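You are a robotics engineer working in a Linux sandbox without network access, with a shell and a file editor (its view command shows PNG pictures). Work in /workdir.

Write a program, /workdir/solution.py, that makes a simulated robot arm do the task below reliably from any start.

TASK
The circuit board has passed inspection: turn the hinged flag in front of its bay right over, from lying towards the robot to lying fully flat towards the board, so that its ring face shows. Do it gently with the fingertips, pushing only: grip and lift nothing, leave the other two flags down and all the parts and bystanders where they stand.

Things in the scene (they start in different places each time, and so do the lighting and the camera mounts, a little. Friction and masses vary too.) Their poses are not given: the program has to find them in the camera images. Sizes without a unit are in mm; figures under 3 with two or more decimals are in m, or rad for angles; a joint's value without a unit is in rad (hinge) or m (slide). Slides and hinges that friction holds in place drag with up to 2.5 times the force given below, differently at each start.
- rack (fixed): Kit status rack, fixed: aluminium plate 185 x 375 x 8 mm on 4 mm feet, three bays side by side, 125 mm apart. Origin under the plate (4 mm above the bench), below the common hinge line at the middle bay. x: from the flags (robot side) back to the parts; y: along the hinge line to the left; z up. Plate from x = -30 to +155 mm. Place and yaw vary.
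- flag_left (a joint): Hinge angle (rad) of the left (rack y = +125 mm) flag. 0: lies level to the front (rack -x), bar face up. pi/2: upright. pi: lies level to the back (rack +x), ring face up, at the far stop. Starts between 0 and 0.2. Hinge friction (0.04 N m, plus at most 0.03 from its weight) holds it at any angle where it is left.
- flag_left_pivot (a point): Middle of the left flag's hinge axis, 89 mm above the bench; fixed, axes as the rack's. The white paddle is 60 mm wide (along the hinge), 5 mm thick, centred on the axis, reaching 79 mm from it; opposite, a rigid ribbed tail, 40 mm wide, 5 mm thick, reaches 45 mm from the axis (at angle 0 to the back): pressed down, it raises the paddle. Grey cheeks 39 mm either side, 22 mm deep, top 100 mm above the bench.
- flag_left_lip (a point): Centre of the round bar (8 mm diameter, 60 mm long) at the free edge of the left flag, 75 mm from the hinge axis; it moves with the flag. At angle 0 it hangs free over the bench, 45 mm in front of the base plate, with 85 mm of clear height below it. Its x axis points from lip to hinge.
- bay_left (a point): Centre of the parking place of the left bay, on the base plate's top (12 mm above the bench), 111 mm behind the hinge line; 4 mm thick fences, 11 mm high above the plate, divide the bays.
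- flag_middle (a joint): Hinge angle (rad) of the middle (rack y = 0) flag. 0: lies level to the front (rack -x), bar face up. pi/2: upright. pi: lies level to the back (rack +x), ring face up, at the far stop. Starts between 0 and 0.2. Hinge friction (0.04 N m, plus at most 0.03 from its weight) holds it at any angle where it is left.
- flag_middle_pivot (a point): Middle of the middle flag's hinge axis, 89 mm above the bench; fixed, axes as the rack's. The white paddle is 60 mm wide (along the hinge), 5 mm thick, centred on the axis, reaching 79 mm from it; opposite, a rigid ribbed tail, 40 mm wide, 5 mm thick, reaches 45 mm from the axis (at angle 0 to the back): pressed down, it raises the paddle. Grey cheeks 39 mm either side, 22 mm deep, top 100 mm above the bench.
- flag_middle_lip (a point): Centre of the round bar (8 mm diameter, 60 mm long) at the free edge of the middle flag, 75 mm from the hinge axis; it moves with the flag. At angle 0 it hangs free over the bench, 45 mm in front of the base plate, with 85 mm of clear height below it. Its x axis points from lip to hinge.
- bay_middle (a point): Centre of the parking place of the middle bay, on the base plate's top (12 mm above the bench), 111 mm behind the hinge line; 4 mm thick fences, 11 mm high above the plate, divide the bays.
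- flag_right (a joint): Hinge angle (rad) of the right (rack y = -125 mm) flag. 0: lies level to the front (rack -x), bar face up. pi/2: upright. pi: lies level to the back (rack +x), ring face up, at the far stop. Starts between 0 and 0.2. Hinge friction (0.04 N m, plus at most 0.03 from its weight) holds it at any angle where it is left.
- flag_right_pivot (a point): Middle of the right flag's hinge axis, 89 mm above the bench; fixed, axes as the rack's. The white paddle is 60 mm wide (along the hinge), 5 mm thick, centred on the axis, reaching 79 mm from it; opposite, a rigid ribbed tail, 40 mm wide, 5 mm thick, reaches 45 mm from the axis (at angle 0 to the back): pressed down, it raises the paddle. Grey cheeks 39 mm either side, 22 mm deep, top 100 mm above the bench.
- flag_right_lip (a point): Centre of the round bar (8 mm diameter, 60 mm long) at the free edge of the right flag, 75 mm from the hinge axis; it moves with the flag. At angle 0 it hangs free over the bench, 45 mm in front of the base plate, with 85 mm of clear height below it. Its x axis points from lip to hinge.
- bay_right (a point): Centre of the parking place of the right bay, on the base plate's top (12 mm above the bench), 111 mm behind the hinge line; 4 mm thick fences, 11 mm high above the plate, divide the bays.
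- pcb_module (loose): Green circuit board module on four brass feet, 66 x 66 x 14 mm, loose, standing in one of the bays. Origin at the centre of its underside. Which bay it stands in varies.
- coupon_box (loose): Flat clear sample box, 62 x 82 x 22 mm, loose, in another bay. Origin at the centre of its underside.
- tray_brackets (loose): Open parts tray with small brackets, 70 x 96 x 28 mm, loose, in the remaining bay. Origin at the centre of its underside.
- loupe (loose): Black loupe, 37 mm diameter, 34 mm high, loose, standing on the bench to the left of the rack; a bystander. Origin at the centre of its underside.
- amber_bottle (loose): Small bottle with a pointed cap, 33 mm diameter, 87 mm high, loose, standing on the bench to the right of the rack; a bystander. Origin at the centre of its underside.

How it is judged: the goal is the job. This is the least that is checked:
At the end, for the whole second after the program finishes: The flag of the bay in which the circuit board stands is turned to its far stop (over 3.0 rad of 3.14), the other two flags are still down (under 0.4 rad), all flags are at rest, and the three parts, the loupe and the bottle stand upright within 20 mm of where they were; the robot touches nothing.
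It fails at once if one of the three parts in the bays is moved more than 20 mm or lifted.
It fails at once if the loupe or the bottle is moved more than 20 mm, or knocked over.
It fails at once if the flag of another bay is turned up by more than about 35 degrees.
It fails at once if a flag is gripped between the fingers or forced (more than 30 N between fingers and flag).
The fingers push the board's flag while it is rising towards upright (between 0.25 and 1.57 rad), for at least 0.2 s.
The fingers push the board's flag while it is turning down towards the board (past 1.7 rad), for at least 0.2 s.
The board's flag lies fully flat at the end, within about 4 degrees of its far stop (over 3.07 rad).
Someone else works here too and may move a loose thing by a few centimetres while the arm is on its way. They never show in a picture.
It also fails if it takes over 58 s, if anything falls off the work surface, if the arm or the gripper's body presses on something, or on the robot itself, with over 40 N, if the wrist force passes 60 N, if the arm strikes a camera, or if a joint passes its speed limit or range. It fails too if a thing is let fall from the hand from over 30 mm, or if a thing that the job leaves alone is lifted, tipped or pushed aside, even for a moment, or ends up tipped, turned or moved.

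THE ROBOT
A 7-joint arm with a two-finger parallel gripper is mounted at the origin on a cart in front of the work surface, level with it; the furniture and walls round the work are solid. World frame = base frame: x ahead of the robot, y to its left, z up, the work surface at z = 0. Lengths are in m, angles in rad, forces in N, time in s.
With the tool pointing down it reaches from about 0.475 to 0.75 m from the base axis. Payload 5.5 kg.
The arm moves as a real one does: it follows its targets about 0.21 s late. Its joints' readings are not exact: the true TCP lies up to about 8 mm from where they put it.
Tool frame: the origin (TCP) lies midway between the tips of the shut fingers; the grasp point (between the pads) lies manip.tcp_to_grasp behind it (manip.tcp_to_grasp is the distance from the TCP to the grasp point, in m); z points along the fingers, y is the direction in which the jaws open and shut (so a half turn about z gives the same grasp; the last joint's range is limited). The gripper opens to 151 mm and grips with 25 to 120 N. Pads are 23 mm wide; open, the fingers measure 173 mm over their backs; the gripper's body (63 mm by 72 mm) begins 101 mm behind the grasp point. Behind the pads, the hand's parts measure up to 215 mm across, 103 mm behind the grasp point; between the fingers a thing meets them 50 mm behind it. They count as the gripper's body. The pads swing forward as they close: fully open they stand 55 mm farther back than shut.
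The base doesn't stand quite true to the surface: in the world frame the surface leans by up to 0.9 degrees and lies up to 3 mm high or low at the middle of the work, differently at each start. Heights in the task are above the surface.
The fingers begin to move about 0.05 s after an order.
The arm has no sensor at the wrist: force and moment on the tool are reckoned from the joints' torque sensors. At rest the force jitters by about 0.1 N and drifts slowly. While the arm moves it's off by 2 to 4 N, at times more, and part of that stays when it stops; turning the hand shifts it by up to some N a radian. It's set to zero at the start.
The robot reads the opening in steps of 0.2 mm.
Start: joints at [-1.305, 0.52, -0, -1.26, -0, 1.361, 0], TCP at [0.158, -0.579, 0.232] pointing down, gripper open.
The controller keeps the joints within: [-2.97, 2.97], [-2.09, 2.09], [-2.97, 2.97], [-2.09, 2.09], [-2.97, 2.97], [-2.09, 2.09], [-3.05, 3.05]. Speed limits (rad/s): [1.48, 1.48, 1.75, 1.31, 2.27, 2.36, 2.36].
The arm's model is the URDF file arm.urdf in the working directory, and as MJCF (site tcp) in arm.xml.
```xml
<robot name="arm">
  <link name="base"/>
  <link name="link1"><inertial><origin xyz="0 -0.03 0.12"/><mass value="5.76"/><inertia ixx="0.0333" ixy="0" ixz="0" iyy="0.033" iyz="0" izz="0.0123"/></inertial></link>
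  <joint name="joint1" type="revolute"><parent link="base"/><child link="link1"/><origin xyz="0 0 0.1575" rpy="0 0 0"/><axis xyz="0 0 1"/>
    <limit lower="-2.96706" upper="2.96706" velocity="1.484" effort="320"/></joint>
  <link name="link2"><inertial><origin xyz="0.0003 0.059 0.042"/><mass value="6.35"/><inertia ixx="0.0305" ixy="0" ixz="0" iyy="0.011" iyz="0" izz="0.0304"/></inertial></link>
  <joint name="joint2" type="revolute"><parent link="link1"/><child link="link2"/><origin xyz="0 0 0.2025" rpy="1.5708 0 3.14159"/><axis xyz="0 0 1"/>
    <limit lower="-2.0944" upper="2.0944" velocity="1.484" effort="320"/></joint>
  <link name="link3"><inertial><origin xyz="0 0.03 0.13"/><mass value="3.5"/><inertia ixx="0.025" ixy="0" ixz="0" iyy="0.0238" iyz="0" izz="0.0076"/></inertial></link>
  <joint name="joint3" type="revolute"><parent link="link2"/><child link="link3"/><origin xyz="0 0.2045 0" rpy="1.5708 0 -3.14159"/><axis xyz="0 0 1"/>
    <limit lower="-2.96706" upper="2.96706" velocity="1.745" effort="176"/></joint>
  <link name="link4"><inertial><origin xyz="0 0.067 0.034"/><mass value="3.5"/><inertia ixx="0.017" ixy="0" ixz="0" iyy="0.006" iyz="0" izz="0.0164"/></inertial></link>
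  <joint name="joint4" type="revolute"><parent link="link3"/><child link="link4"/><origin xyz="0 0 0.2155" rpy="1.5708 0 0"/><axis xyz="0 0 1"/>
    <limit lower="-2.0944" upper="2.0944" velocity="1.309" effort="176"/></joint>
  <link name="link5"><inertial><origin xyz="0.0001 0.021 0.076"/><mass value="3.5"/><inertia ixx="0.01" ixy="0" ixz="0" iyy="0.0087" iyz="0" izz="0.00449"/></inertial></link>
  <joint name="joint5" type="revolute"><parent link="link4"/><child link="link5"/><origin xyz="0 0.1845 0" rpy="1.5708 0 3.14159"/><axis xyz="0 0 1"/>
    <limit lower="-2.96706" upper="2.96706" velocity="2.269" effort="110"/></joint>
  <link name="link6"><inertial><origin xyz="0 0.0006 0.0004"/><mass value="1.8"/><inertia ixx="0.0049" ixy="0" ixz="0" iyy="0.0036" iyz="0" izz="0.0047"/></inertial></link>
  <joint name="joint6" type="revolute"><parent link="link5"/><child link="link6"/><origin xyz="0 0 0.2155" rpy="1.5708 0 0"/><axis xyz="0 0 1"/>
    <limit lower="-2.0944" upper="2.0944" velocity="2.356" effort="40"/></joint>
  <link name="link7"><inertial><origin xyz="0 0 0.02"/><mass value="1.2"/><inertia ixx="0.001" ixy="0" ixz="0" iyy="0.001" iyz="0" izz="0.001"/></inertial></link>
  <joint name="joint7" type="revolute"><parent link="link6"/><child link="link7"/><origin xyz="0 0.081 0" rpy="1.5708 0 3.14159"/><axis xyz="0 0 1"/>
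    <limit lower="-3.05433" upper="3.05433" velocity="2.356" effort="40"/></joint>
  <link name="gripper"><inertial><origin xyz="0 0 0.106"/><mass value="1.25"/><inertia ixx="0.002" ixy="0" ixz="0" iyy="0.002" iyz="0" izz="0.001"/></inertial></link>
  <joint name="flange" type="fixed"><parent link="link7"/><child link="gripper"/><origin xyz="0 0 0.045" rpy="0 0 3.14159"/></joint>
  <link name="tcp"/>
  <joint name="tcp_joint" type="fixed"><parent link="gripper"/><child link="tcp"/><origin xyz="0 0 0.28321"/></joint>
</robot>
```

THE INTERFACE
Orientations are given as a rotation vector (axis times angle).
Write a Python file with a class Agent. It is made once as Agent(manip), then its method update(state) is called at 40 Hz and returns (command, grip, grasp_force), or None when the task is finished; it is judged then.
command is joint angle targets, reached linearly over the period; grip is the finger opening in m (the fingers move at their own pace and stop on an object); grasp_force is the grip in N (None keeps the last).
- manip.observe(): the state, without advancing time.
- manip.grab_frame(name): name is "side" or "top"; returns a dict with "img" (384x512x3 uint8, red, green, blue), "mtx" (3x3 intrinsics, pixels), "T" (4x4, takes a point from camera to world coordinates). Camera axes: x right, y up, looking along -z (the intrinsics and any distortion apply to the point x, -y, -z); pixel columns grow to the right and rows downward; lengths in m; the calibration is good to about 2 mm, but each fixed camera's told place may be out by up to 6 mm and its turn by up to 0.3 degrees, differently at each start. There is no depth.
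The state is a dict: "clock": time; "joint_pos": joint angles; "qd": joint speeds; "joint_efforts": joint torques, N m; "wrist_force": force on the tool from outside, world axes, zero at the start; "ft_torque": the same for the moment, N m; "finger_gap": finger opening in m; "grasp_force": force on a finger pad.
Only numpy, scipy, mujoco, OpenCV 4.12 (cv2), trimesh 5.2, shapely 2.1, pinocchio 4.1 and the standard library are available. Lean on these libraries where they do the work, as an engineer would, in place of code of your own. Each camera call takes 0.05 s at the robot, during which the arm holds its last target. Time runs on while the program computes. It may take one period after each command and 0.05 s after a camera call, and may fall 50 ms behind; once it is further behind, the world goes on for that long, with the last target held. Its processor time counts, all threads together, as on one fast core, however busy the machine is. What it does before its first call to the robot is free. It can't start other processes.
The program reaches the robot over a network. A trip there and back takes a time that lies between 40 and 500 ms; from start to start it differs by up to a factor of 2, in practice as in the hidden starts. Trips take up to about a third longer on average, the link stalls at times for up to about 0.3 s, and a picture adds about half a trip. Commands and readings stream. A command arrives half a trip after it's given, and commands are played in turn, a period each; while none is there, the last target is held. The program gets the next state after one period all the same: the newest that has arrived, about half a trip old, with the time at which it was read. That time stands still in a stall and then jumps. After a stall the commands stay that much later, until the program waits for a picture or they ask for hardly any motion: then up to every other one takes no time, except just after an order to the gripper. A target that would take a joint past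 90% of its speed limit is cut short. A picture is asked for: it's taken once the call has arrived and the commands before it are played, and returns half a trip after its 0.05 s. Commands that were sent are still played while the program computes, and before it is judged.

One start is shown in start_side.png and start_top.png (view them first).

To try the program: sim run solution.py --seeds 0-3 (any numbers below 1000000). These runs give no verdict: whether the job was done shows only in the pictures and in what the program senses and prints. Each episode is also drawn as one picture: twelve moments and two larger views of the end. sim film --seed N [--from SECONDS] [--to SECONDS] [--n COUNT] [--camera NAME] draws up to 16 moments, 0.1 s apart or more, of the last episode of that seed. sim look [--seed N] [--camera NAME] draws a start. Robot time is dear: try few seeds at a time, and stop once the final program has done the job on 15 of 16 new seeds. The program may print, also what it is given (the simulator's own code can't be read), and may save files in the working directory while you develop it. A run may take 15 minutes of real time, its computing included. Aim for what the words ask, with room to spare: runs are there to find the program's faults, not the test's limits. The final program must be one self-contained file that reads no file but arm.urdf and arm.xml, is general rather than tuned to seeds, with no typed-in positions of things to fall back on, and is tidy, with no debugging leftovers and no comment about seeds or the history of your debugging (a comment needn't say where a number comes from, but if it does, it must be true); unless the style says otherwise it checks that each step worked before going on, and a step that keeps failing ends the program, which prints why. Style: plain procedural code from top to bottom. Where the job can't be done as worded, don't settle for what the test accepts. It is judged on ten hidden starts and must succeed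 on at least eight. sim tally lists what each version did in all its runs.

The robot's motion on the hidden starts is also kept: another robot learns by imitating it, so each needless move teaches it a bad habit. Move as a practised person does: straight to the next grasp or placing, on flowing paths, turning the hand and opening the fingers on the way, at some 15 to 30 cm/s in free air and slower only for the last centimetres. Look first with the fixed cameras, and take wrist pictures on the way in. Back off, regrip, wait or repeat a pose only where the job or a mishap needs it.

```bash
cd /workdir; ls -la; cat arm.xml; sim --help; nproc
```

View /workdir/start_side.png

View /workdir/start_top.png

```text
total 628
drwxr-xr-x  3 agent agent   4096 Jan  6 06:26 .
drwxr-xr-x 23 root  root    4096 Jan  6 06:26 ..
-rw-r--r--  1 agent agent   3295 Jan  1  1970 arm.urdf
-rw-r--r--  1 agent agent   2249 Jan  1  1970 arm.xml
drwxr-xr-x  2 agent agent   4096 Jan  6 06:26 pics
-rw-r--r--  1 agent agent 321301 Jan  1  1970 start_side.png
-rw-r--r--  1 agent agent 295738 Jan  1  1970 start_top.png
<mujoco model="arm">
  <compiler angle="radian" eulerseq="XYZ"/>
  <worldbody>
    <body name="link1" pos="0 0 0.1575" euler="0 0 0">
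      <joint name="joint1" axis="0 0 1" range="-2.96706 2.96706" armature="6.62"/>
      <inertial pos="0 -0.03 0.12" mass="5.76" fullinertia="0.0333 0.033 0.0123 0 0 0"/>
      <body name="link2" pos="0 0 0.2025" euler="1.5708 0 3.14159">
        <joint name="joint2" axis="0 0 1" range="-2.0944 2.0944" armature="6.62"/>
        <inertial pos="0.0003 0.059 0.042" mass="6.35" fullinertia="0.0305 0.011 0.0304 0 0 0"/>
        <body name="link3" pos="0 0.2045 0" euler="1.5708 0 -3.14159">
          <joint name="joint3" axis="0 0 1" range="-2.96706 2.96706" armature="3.14"/>
          <inertial pos="0 0.03 0.13" mass="3.5" fullinertia="0.025 0.0238 0.0076 0 0 0"/>
          <body name="link4" pos="0 0 0.2155" euler="1.5708 0 0">
            <joint name="joint4" axis="0 0 1" range="-2.0944 2.0944" armature="3.14"/>
            <inertial pos="0 0.067 0.034" mass="3.5" fullinertia="0.017 0.006 0.0164 0 0 0"/>
            <body name="link5" pos="0 0.1845 0" euler="1.5708 0 3.14159">
              <joint name="joint5" axis="0 0 1" range="-2.96706 2.96706" armature="1.76"/>
              <inertial pos="0.0001 0.021 0.076" mass="3.5" fullinertia="0.01 0.0087 0.00449 0 0 0"/>
              <body name="link6" pos="0 0 0.2155" euler="1.5708 0 0">
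                <joint name="joint6" axis="0 0 1" range="-2.0944 2.0944" armature="0.515"/>
                <inertial pos="0 0.0006 0.0004" mass="1.8" fullinertia="0.0049 0.0036 0.0047 0 0 0"/>
                <body name="link7" pos="0 0.081 0" euler="1.5708 0 3.14159">
                  <joint name="joint7" axis="0 0 1" range="-3.05433 3.05433" armature="0.504"/>
                  <inertial pos="0 0 0.02" mass="1.2" fullinertia="0.001 0.001 0.001 0 0 0"/>
                  <body name="gripper" pos="0 0 0.045" euler="0 0 3.14159">
                    <inertial pos="0 0 0.106" mass="1.25" diaginertia="0.002 0.002 0.001"/>
                    <site name="tcp" pos="0 0 0.28321"/>
                  </body>
                </body>
              </body>
            </body>
          </body>
        </body>
      </body>
    </body>
  </worldbody>
</mujoco>usage: sim [-h] {run,look,film,tally} ...

positional arguments:
  {run,look,film,tally}

options:
  -h, --help            show this help message and exit
4
```

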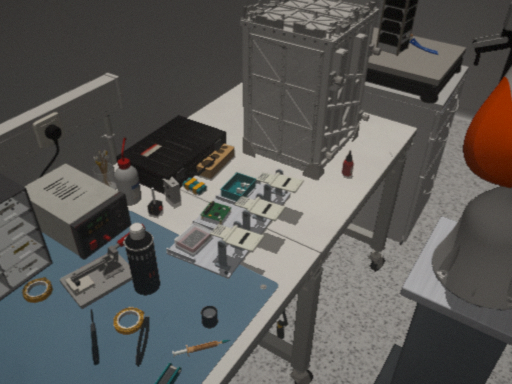

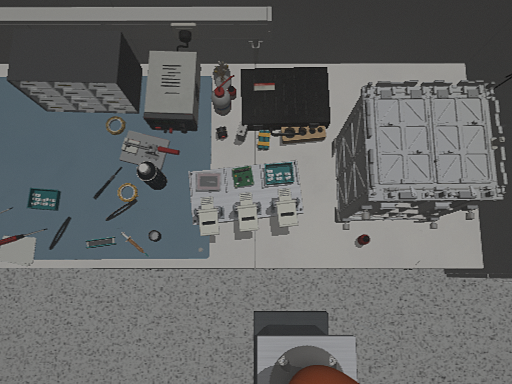

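```bash
cd /workdir; sim run --help; sim look --help; sim film --help; mkdir -p data; cat > grab.py <<'E'
import numpy as np, pickle, time, os
class Agent:
    def __init__(s, manip):
        s.m=manip
        print([a for a in dir(manip) if not a.startswith('_')], manip.tcp_to_grasp)
        st=manip.observe(); print(st)
        d={n:manip.grab_frame(n) for n in ('top','side')}
        for n in d: print(n,d[n].keys(),d[n]['mtx'],d[n]['T'])
        print(manip.observe()['clock'])
        pickle.dump(d,open('/workdir/data/f_%d_%d.pkl'%(time.time()*1000,os.getpid()),'wb'))
    def update(s,st): return None
E
sim run grab.py --seeds 0-1; ls data pics
```

```text
usage: sim run [-h] [--seeds SEEDS] [--film] program

positional arguments:
  program

options:
  -h, --help     show this help message and exit
  --seeds SEEDS
  --film
usage: sim look [-h] [--seed SEED] [--camera CAMERA]

options:
  -h, --help       show this help message and exit
  --seed SEED
  --camera CAMERA
usage: sim film [-h] [--seed SEED] [--from START] [--to STOP] [--n N]
                [--camera CAMERA]

options:
  -h, --help       show this help message and exit
  --seed SEED
  --from START
  --to STOP
  --n N
  --camera CAMERA
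seed 0: ran (1.76 s)
  peaks (forces smoothed over 0.04 s; joint_speed as a share of its limit): {'wrist_N': 0.03, 'joint_speed': 0.0}
  printed:
    ['PlanningError', 'grab_frame', 'observe', 'tcp_to_grasp'] 0.018
    {'clock': 0.0, 'joint_pos': array([-1.30500504e+00,  5.20197488e-01,  9.87246778e-06, -1.26019788e+00,
           -2.92948783e-08,  1.36118485e+00,  9.71366763e-06]), 'qd': array([-9.46543778e-04, -5.71565321e-04, -8.11473462e-04, -3.51673584e-05,
            3.30002108e-04,  2.41461384e-03,  5.86395698e-07]), 'joint_efforts': array([-1.03330508e-01, -5.74021959e+01, -4.92625377e-01,  2.74356172e+01,
           -6.93516285e-01, -4.43682051e-02,  1.33437362e-02]), 'wrist_force': array([0., 0., 0.]), 'ft_torque': array([-0.0014829 , -0.0009592 , -0.00223052]), 'grasp_force': 0.0, 'finger_gap': 0.15088}
    top dict_keys(['img', 'mtx', 'T']) [[414.11102497   0.         256.03889669]
     [  0.         414.11102497 201.41359293]
     [  0.           0.           1.        ]] [[ 0.00260977  0.98667776 -0.16266588  0.37268318]
     [-0.99997797  0.00158224 -0.00644603  0.15805193]
     [-0.00610278  0.16267912  0.98666015  1.38087867]
     [ 0.          0.          0.          1.        ]]
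    side dict_keys(['img', 'mtx', 'T']) [[490.74512502   0.         256.01330071]
     [  0.         490.74512502 192.31199031]
     [  0.           0.           1.        ]] [[-0.83654104  0.33366016 -0.43459175 -0.01184142]
     [-0.5476636  -0.53271667  0.64519573  0.99599378]
     [-0.01623816  0.77774279  0.62837288  0.91739151]
     [ 0.          0.          0.          1.        ]]
    0.3917
seed 1: ran (1.7 s)
  peaks (forces smoothed over 0.04 s; joint_speed as a share of its limit): {'wrist_N': 0.03, 'joint_speed': 0.0}
  printed:
    ['PlanningError', 'grab_frame', 'observe', 'tcp_to_grasp'] 0.018
    {'clock': 0.0, 'joint_pos': array([-1.30499892e+00,  5.20203098e-01,  1.27368128e-06, -1.26020401e+00,
            1.75960305e-06,  1.36120130e+00, -2.61976519e-06]), 'qd': array([-8.00050954e-04,  2.56385532e-05,  8.97598181e-04,  7.61154448e-04,
            6.00652931e-04,  8.67182498e-04,  4.00323147e-04]), 'joint_efforts': array([ 7.12751784e-01, -5.76381286e+01, -8.82079511e-02,  2.73979124e+01,
           -6.25912827e-01, -1.65100617e-02,  1.30671154e-02]), 'wrist_force': array([0., 0., 0.]), 'ft_torque': array([ 0.0022011 , -0.00503602,  0.00148996]), 'grasp_force': 0.0, 'finger_gap': 0.15088}
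    top dict_keys(['img', 'mtx', 'T']) [[414.11102497   0.         256.03889669]
     [  0.         414.11102497 201.41359293]
     [  0.           0.           1.        ]] [[-0.01907906  0.99180668 -0.1263151   0.38917491]
     [-0.99980493 -0.01828041  0.00747889  0.1600188 ]
     [ 0.00510852  0.12643315  0.99196198  1.37585364]
     [ 0.          0.          0.          1.        ]]
    side dict_keys(['img', 'mtx', 'T']) [[490.74512502   0.         256.01330071]
     [  0.         490.74512502 192.31199031]
     [  0.           0.           1.        ]] [[-0.84653457  0.34518896 -0.40524536  0.01710774]
     [-0.5323054  -0.54104504  0.65109234  1.00938208]
     [ 0.0054939   0.76688647  0.64175927  0.93685676]
     [ 0.          0.          0.          1.        ]]
    0.325
2 run
data:
f_1799216812430_920.pkl
f_1799216812568_921.pkl

pics:
```

```bash
cd /workdir; rm data/*; cat > grab.py <<'E'
import numpy as np, pickle, time, os
class Agent:
    def __init__(s, manip):
        d={n:manip.grab_frame(n) for n in ('top','side')}
        f='/workdir/data/f_%d_%d.pkl'%(time.time()*1000,os.getpid())
        pickle.dump(d,open(f,'wb')); print(f)
    def update(s,st): return None
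E
sim run grab.py --seeds 0-11 > g.log; python3 - <<'E'
import re,os
t=open('g.log').read()
for s,f in re.findall(r'seed (\d+):.*?(/workdir/data/\S+)',t,re.S): os.rename(f,'data/s%s.pkl'%s)
import pickle,cv2,numpy as np
for cam,sl in (('top',np.s_[110:270,130:390]),('side',np.s_[140:300,130:390])):
    ims=[cv2.resize(pickle.load(open('data/s%d.pkl'%i,'rb'))[cam]['img'][sl][...,::-1],None,fx=2.4,fy=2.4,interpolation=cv2.INTER_CUBIC) for i in range(12)]
    cv2.imwrite('m_%s.png'%cam,np.vstack([np.hstack(ims[i:i+3]) for i in range(0,12,3)]))
E
ls data pics; sim look --seed 0 --camera x
```

View /workdir/m_top.png

View /workdir/m_side.png

```text
data:
s0.pkl
s1.pkl
s10.pkl
s11.pkl
s2.pkl
s3.pkl
s4.pkl
s5.pkl
s6.pkl
s7.pkl
s8.pkl
s9.pkl

pics:
refused: cameras: side, top
```

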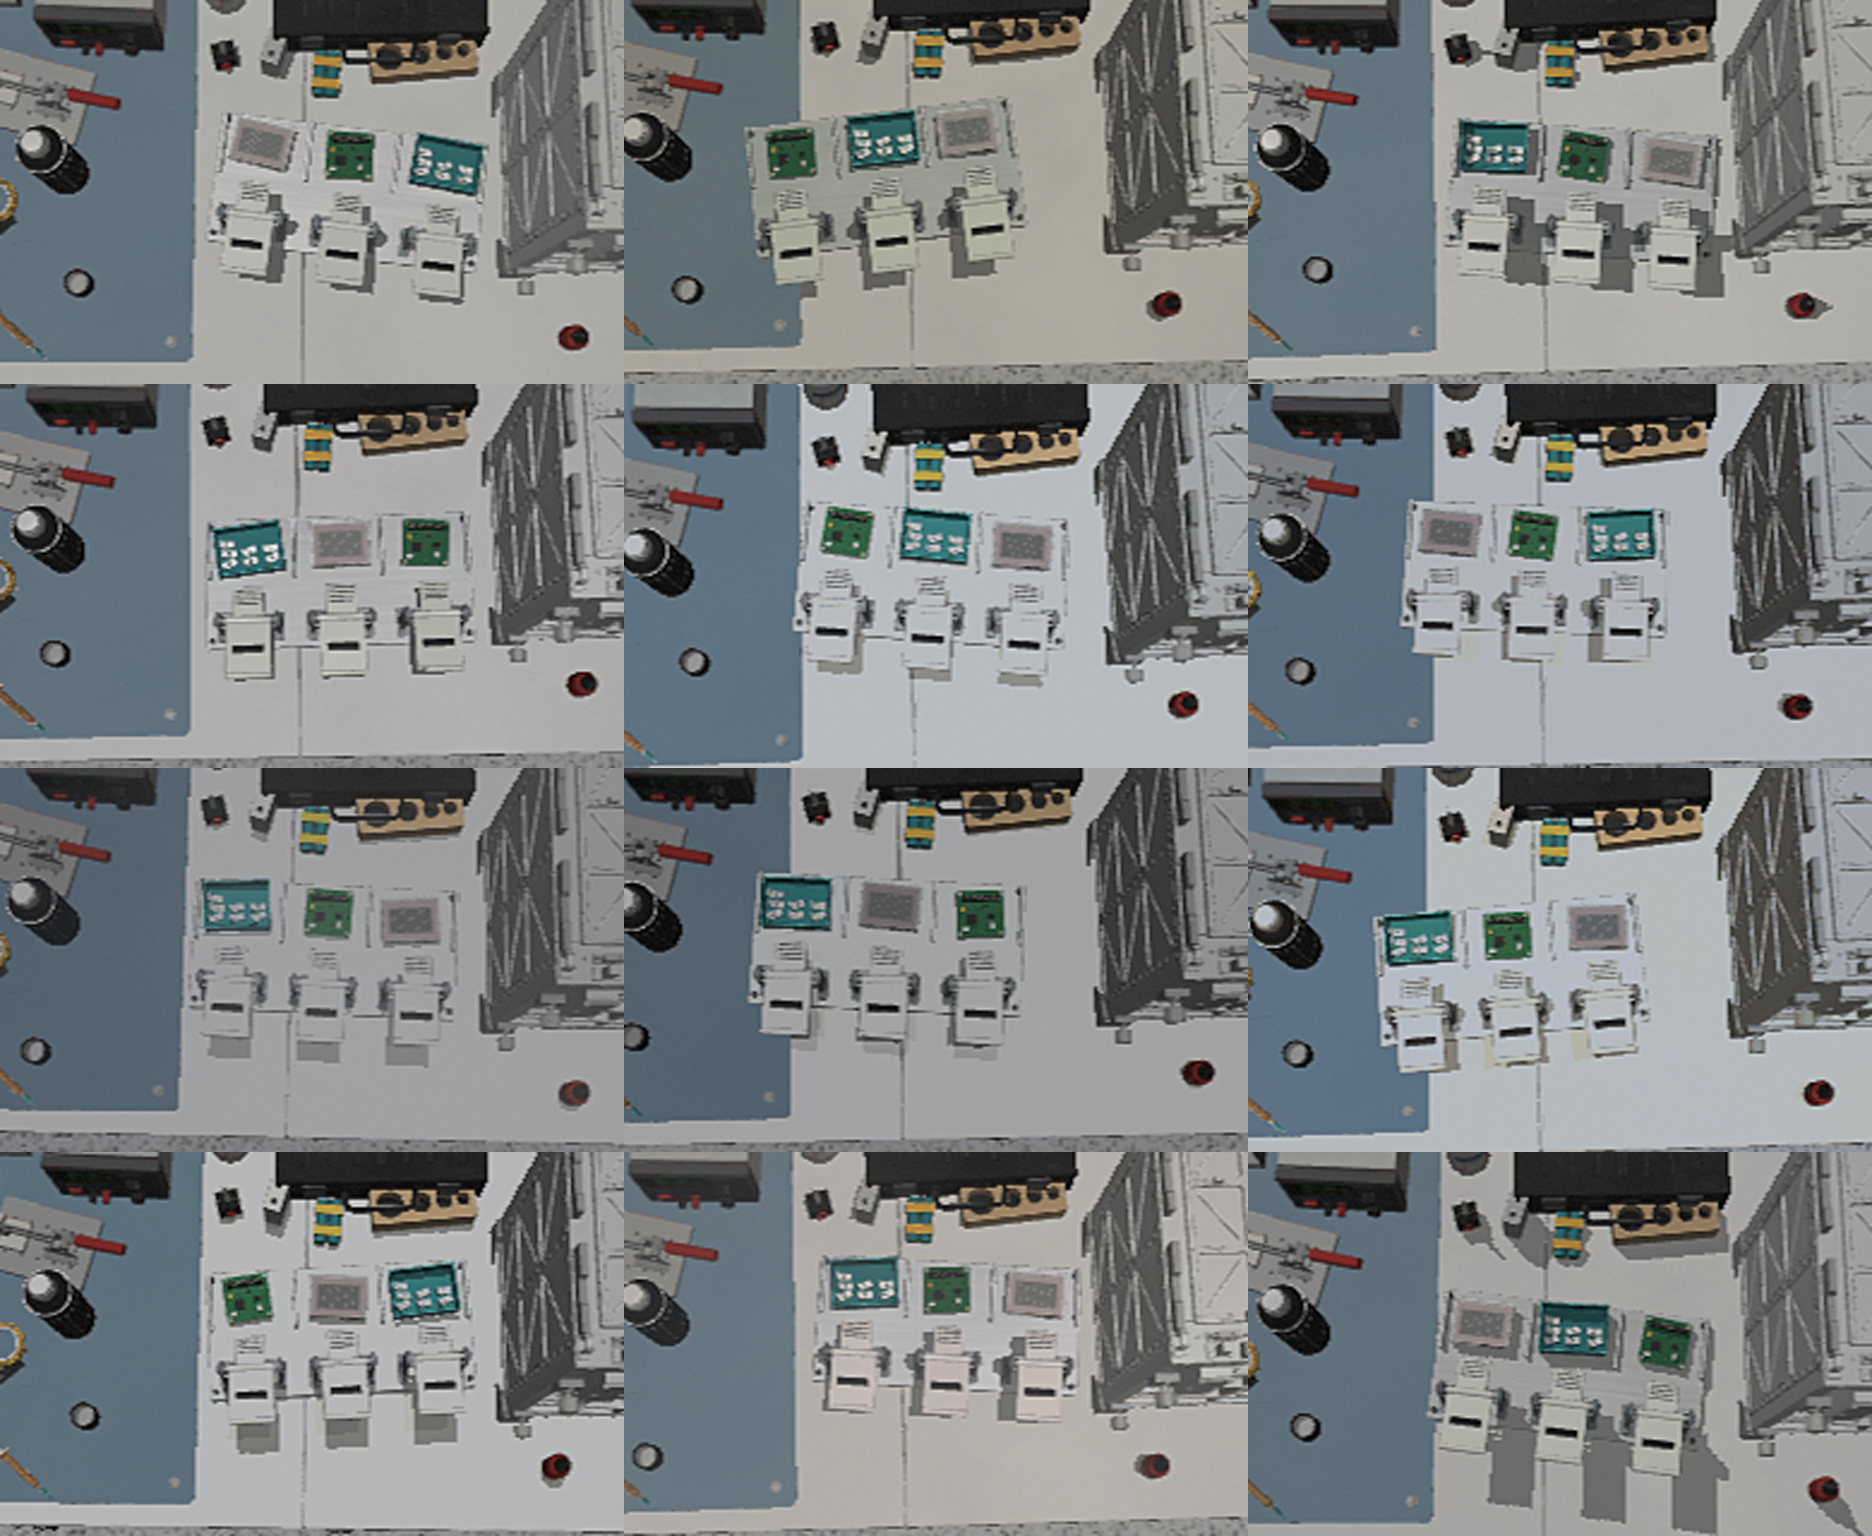

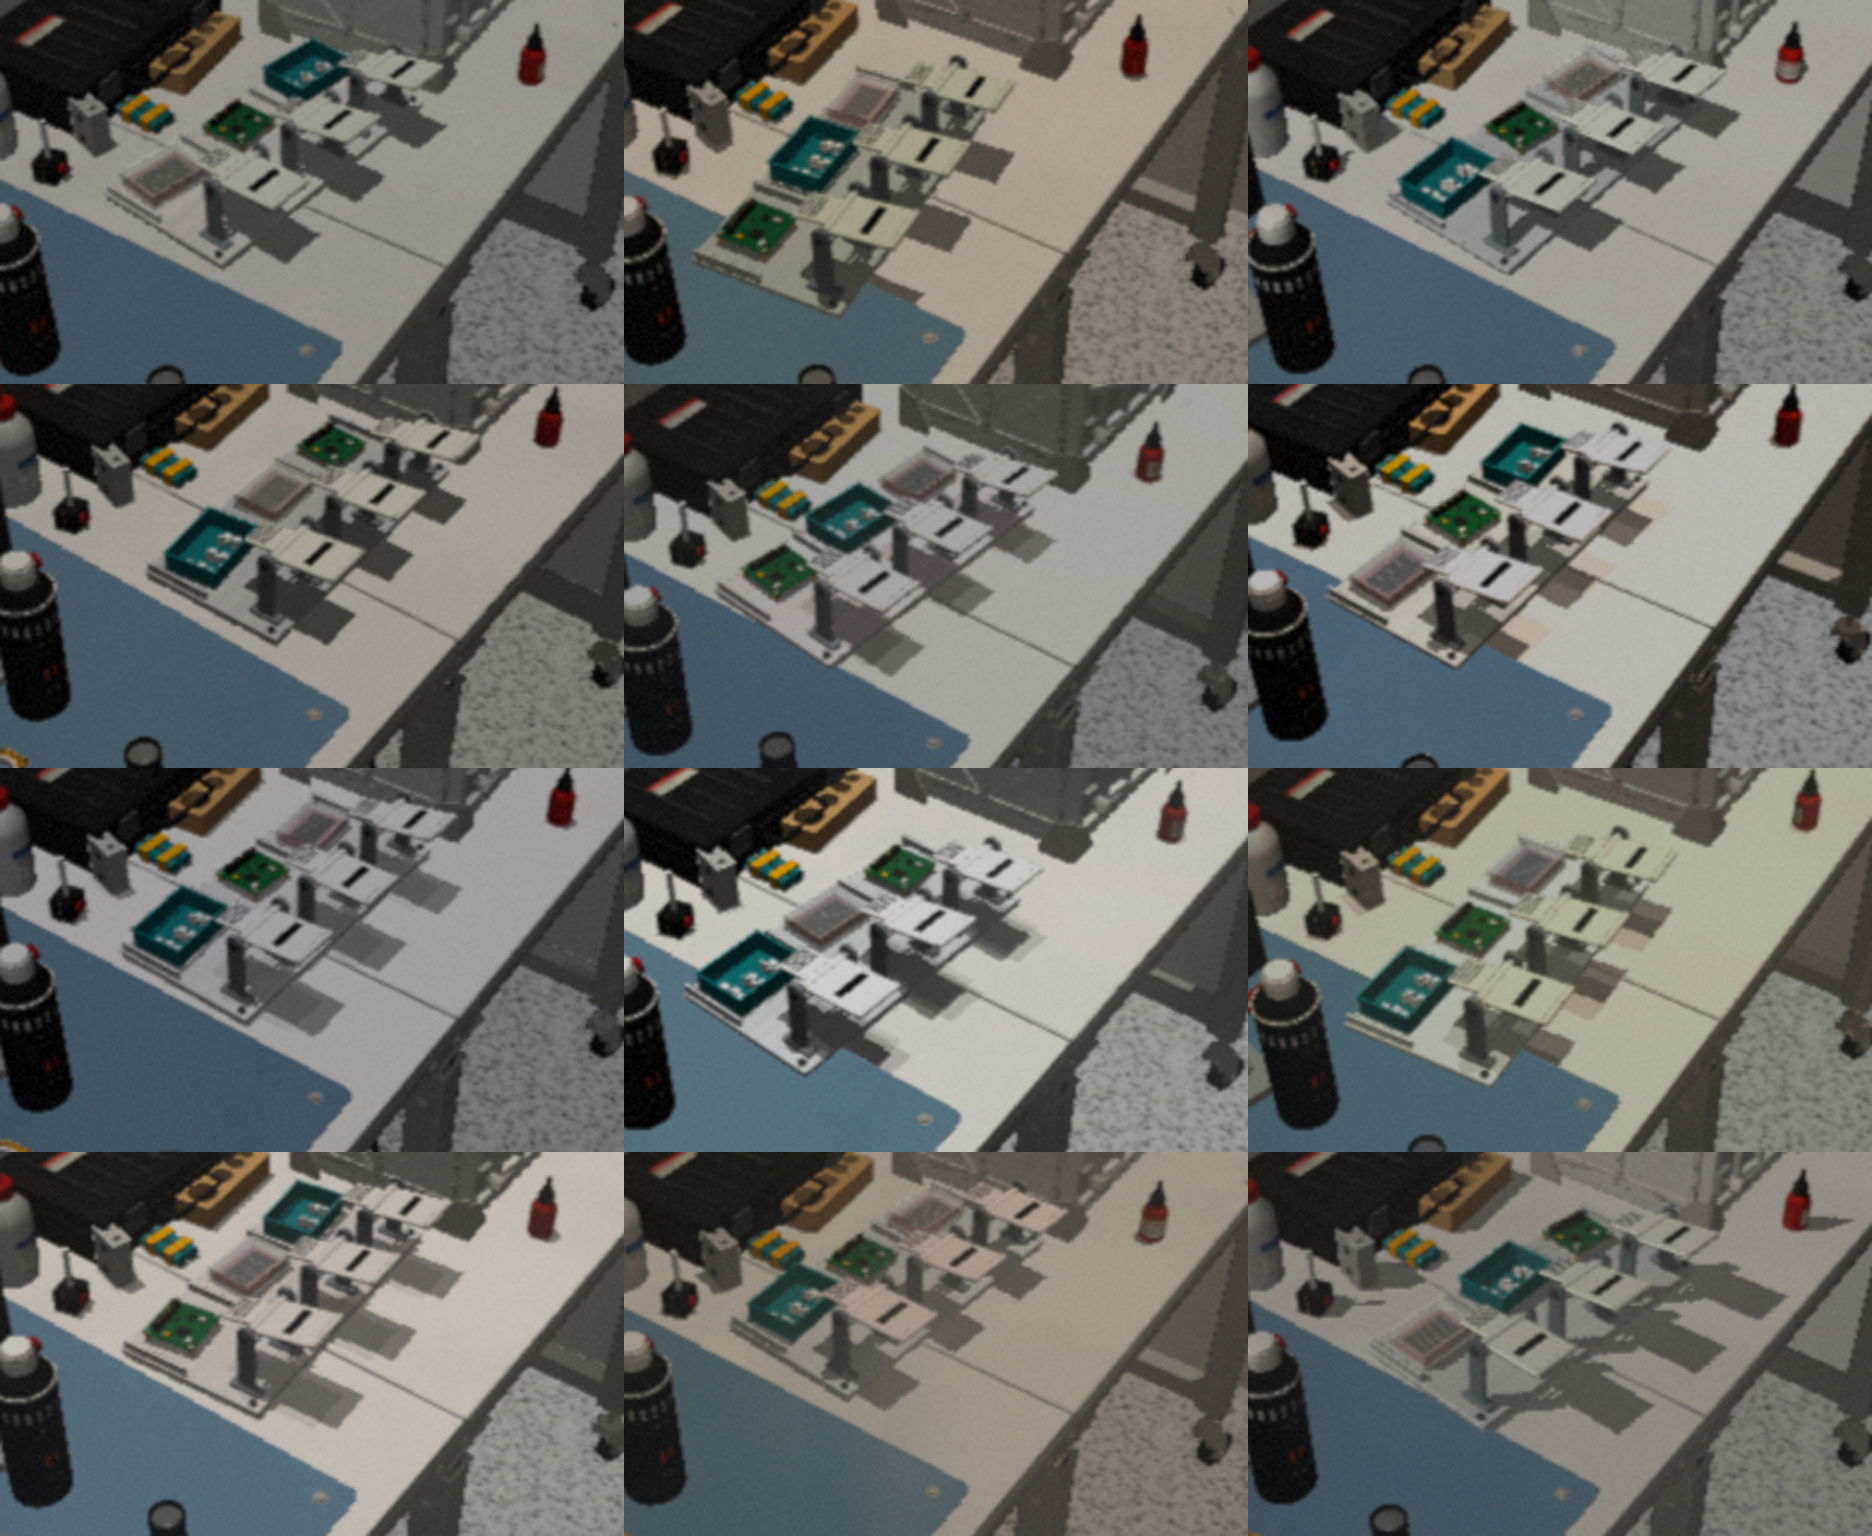

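```bash
cd /workdir; cat > u.py <<'E'
import pickle,cv2,numpy as np
def load(i): return pickle.load(open('data/s%d.pkl'%i,'rb'))
def ray(f,uv):
    K=f['mtx'];d=np.array([(uv[0]-K[0,2])/K[0,0],-(uv[1]-K[1,2])/K[1,1],-1]);return f['T'][:3,3],f['T'][:3,:3]@d
def onz(f,uv,z):
    o,d=ray(f,uv);return o+d*(z-o[2])/d[2]
def proj(f,P):
    P=np.atleast_2d(P);c=(P-f['T'][:3,3])@f['T'][:3,:3];K=f['mtx']
    return np.c_[K[0,2]+K[0,0]*c[:,0]/-c[:,2],K[1,2]-K[1,1]*c[:,1]/-c[:,2]]
def tri(a,ua,b,ub):
    o1,d1=ray(a,ua);o2,d2=ray(b,ub);t=np.linalg.lstsq(np.c_[d1,-d2],o2-o1,rcond=None)[0];p,q=o1+t[0]*d1,o2+t[1]*d2
    return (p+q)/2,np.linalg.norm(p-q)
E
python3 - <<'E'
from u import *
d=load(7)
a=cv2.resize(d['top']['img'][150:245,175:310,::-1],None,fx=10,fy=10,interpolation=cv2.INTER_CUBIC)
b=cv2.resize(d['side']['img'][165:275,175:310,::-1],None,fx=10,fy=10,interpolation=cv2.INTER_CUBIC)
cv2.imwrite('z.png',np.vstack([a,b]))
cv2.imwrite('z2.png',np.vstack([cv2.resize(d[c]['img'][...,::-1],None,fx=2.5,fy=2.5,interpolation=cv2.INTER_CUBIC) for c in ('top','side')]))
E
```

View /workdir/z.png

View /workdir/z2.png

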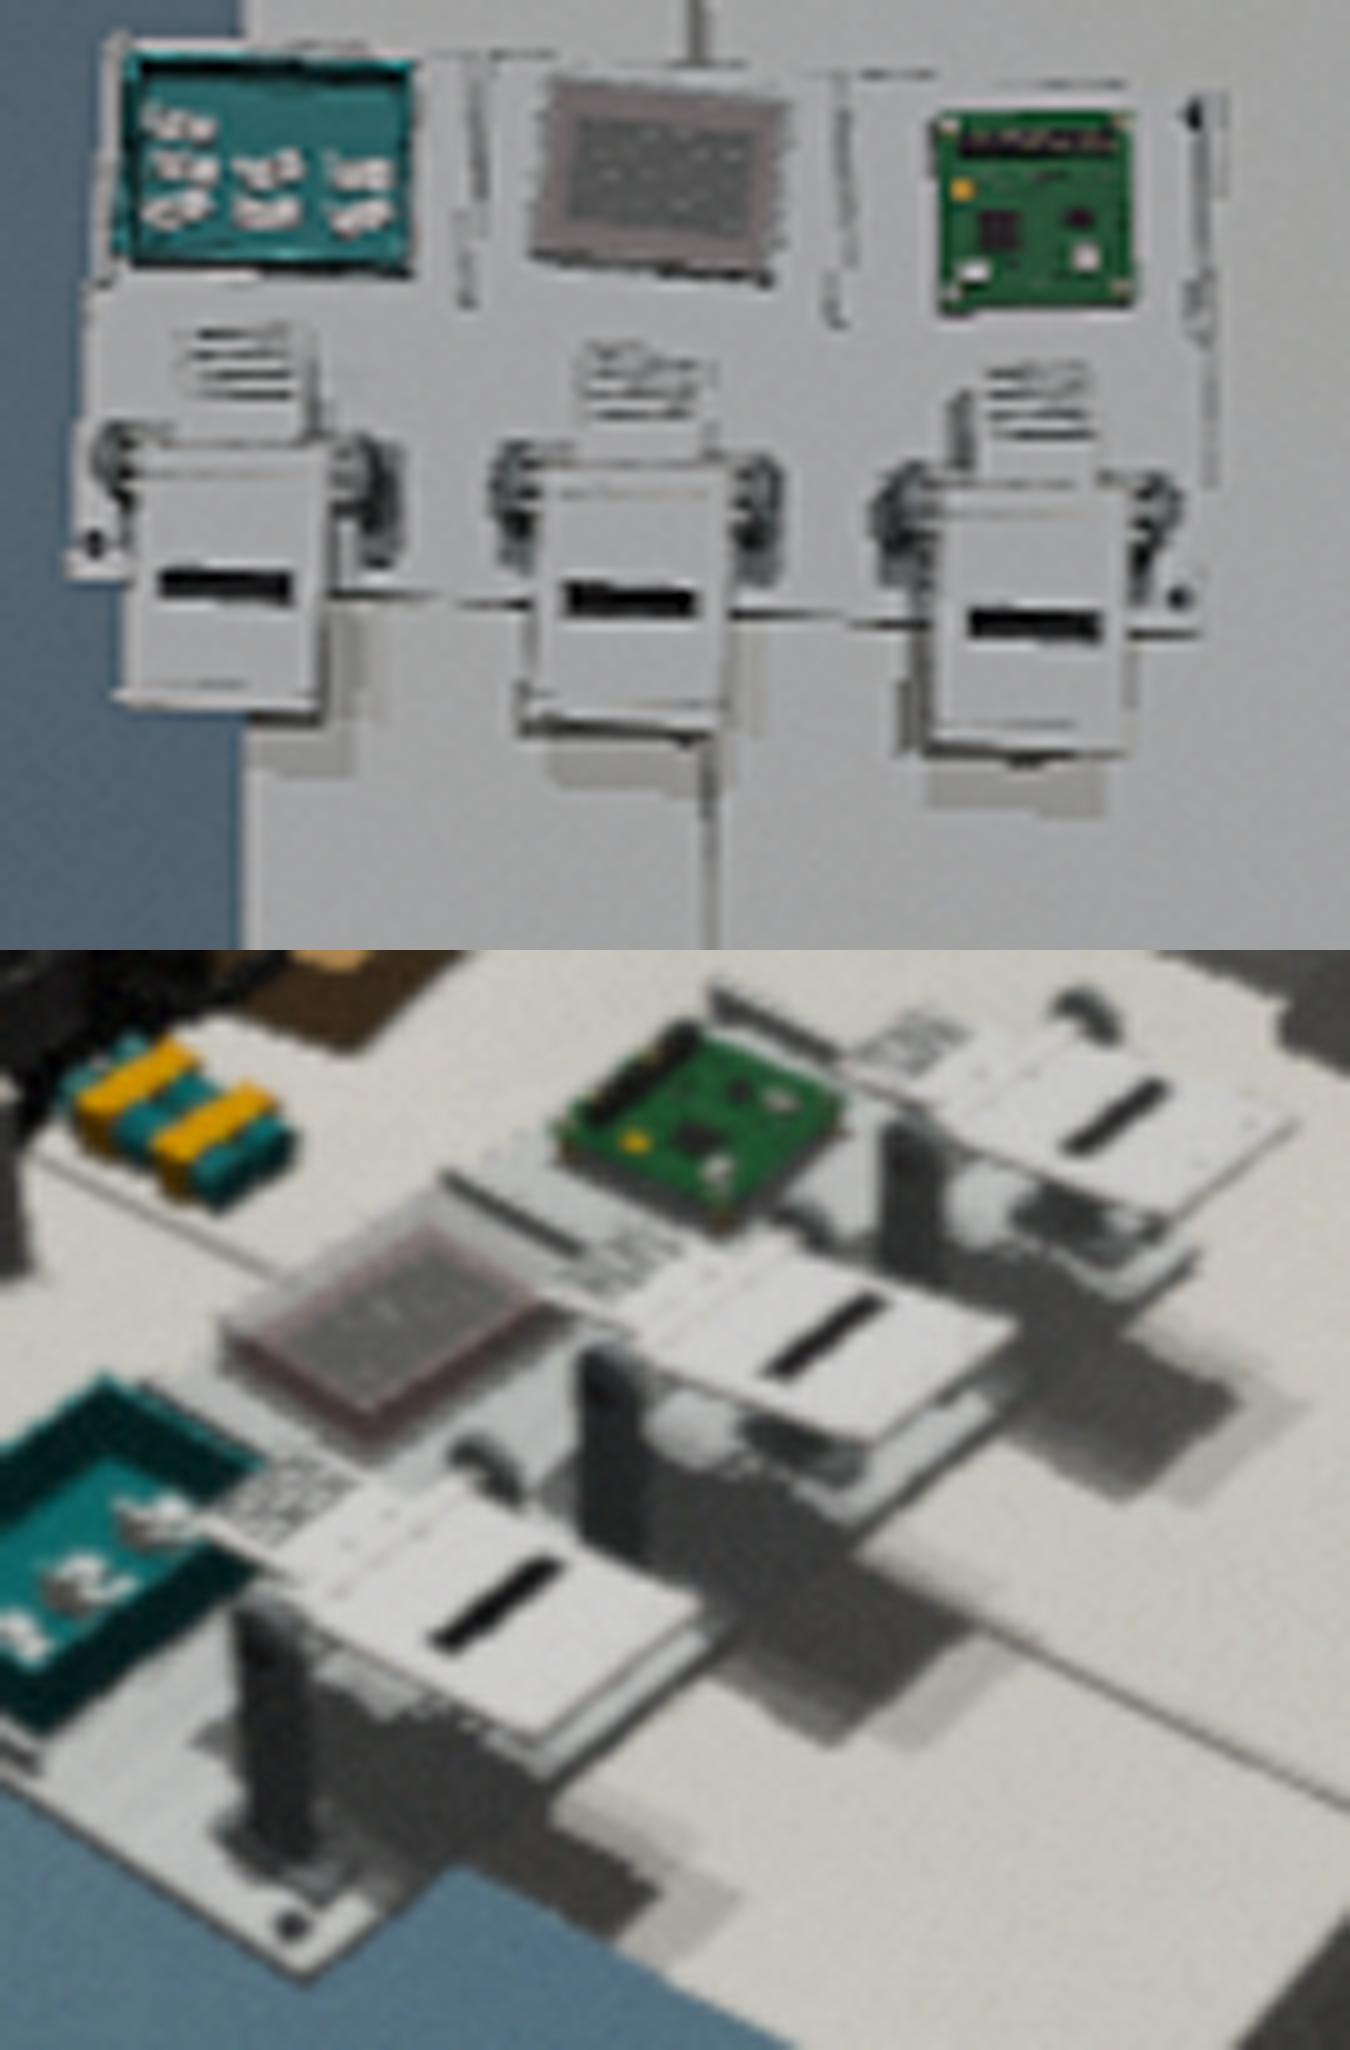

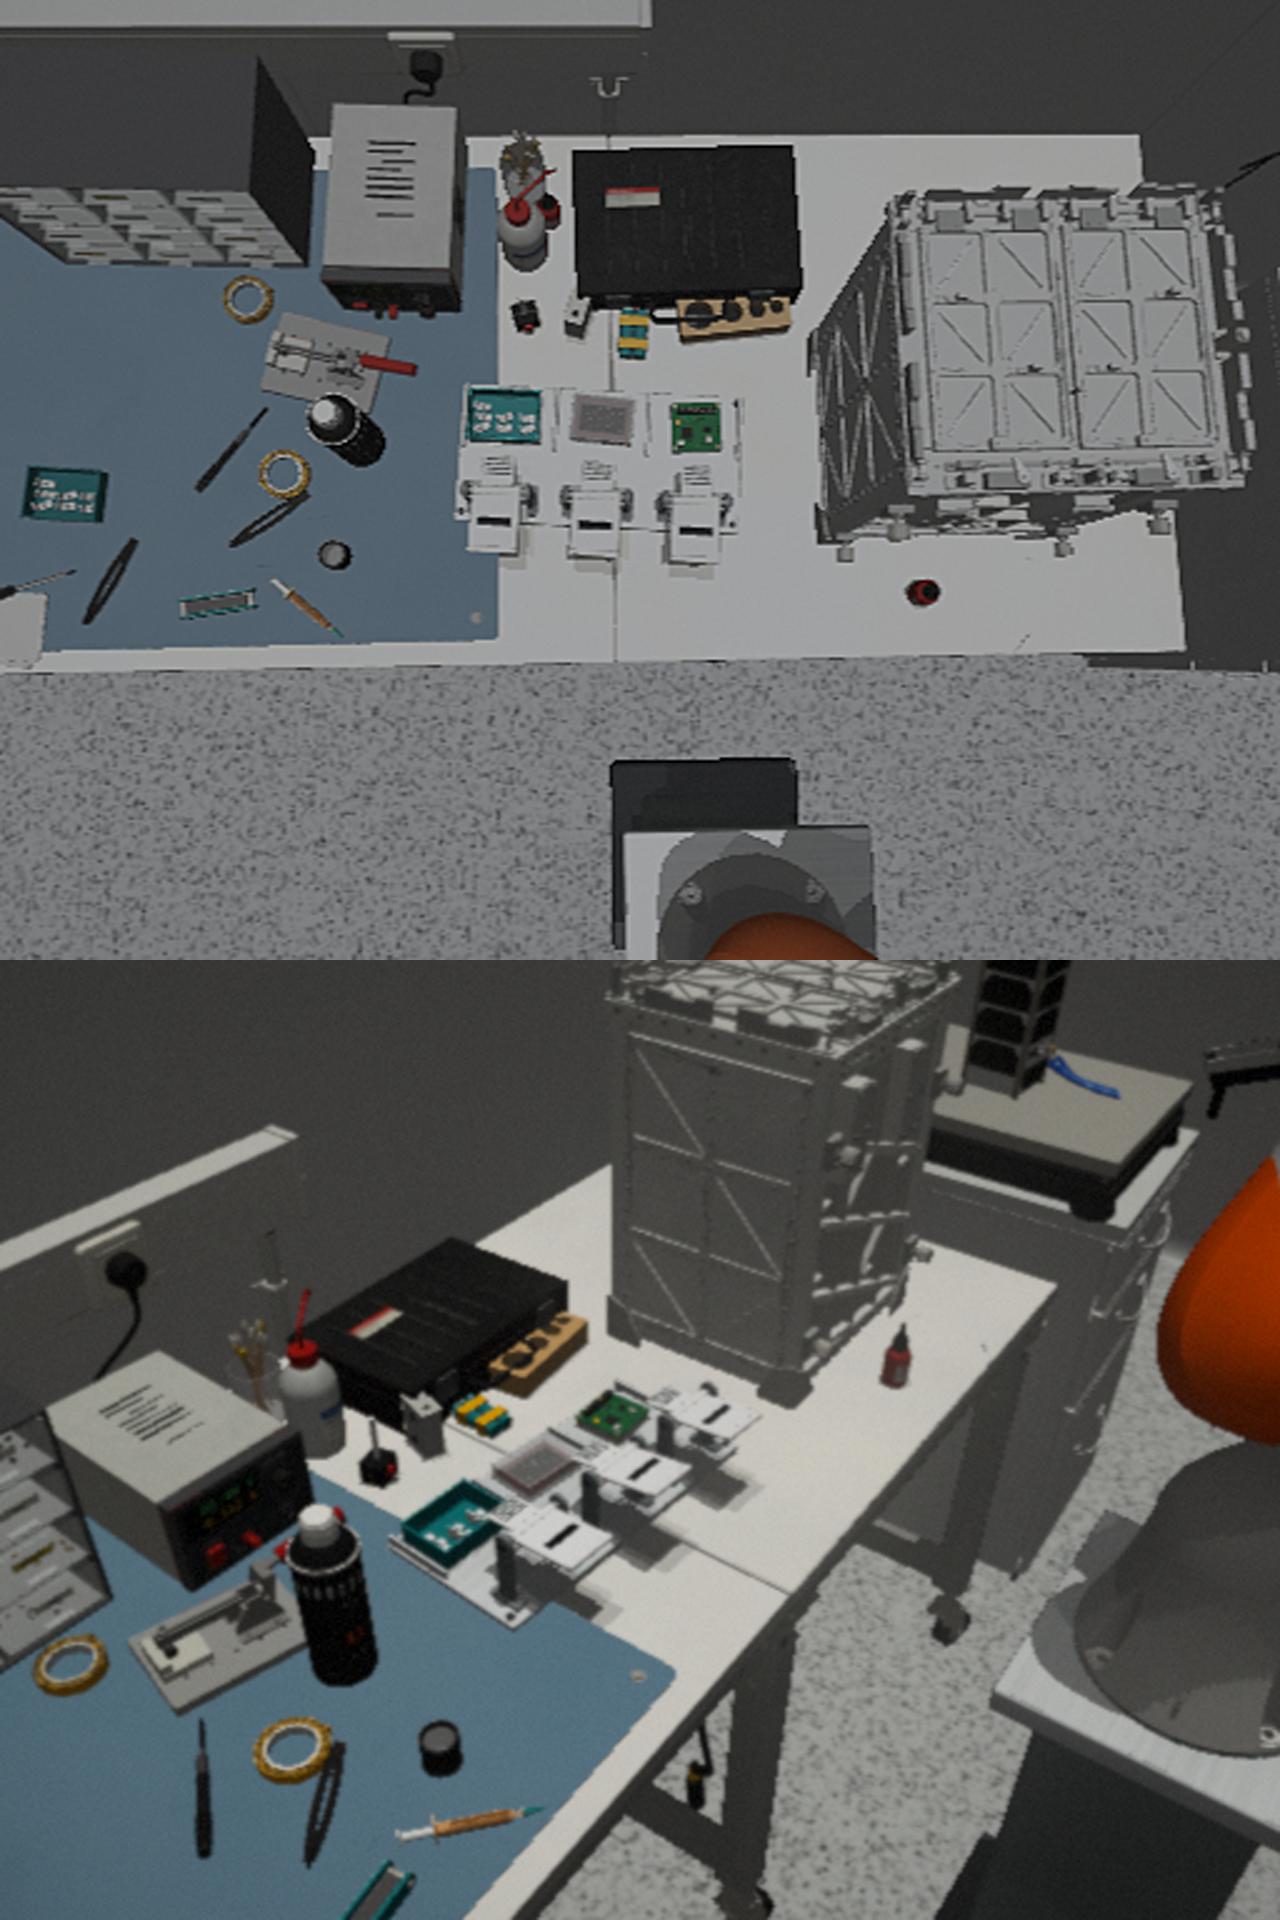

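```bash
cd /workdir; python3 - <<'E'
from u import *
np.set_printoptions(precision=4,suppress=True)
d=load(7);t,s=d['top'],d['side']
T=lambda x,y:(x/2.5-.5,y/2.5-.5)
S=lambda x,y:(x/2.5-.5,(y-960)/2.5-.5)
print('frame base',onz(t,T(818,543),0),onz(t,T(808,340),0),onz(s,S(790,1405),0),onz(s,S(610,1335),0))
print('frame top',tri(t,T(912,492),s,S(835,1062)),tri(t,T(890,200),s,S(608,995)))
print('knobs',tri(t,T(897,525),s,S(857,1085)),onz(t,T(845,555),0.05))
print('bottle',onz(s,S(893,1378),0),'can',onz(s,S(345,1660),0),tri(t,T(325,412),s,S(318,1515)))
print('bench edge',onz(t,T(615,660),0))
Z=lambda x,y:(175+x/10-.5,150+y/10-.5)
ZS=lambda x,y:(175+x/10-.5,165+(y-950)/10-.5)
for a,b in (((226,585),(497,1605)),((630,600),(826,1335)),((1035,625),(1115,1117))): print(tri(t,Z(*a),s,ZS(*b)))
print('screw',tri(t,Z(95,545),s,ZS(292,1925)),onz(t,Z(95,545),.012),onz(t,Z(1182,598),.012))
print('bar ends',onz(t,Z(565,598),.094),onz(t,Z(695,604),.094))
print('lip,pivot',onz(t,Z(622,738),.094),onz(t,Z(635,478),.094))
E
```

```text
frame base [ 0.5212 -0.1049  0.    ] [ 0.8024 -0.1029  0.    ] [ 0.5293 -0.1092  0.    ] [ 0.7994 -0.1021 -0.    ]
frame top (array([ 0.5183, -0.112 ,  0.434 ]), np.float64(0.0021534952646973557)) (array([ 0.7967, -0.1037,  0.4463]), np.float64(0.0003664910078905248))
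knobs (array([ 0.4879, -0.1005,  0.4215]), np.float64(0.0013297355722765175)) [ 0.4994 -0.1296  0.05  ]
bottle [ 0.4525 -0.2345  0.    ] can [0.6715 0.4964 0.    ] (array([0.6601, 0.4986, 0.1964]), np.float64(0.0015059784526280258))
bench edge [0.371  0.1679 0.    ]
(array([0.5437, 0.3151, 0.0957]), np.float64(0.0013276407678553795))
(array([0.5365, 0.1896, 0.0985]), np.float64(0.0004935356148199417))
(array([0.5282, 0.0644, 0.0943]), np.float64(0.0022390271838502347))
screw (array([0.5691, 0.3688, 0.0145]), np.float64(0.0014443184290021788)) [0.5688 0.3688 0.012 ] [0.5461 0.0093 0.012 ]
bar ends [0.5378 0.2098 0.094 ] [0.5353 0.1694 0.094 ]
lip,pivot [0.4938 0.1924 0.094 ] [0.5753 0.1877 0.094 ]
```

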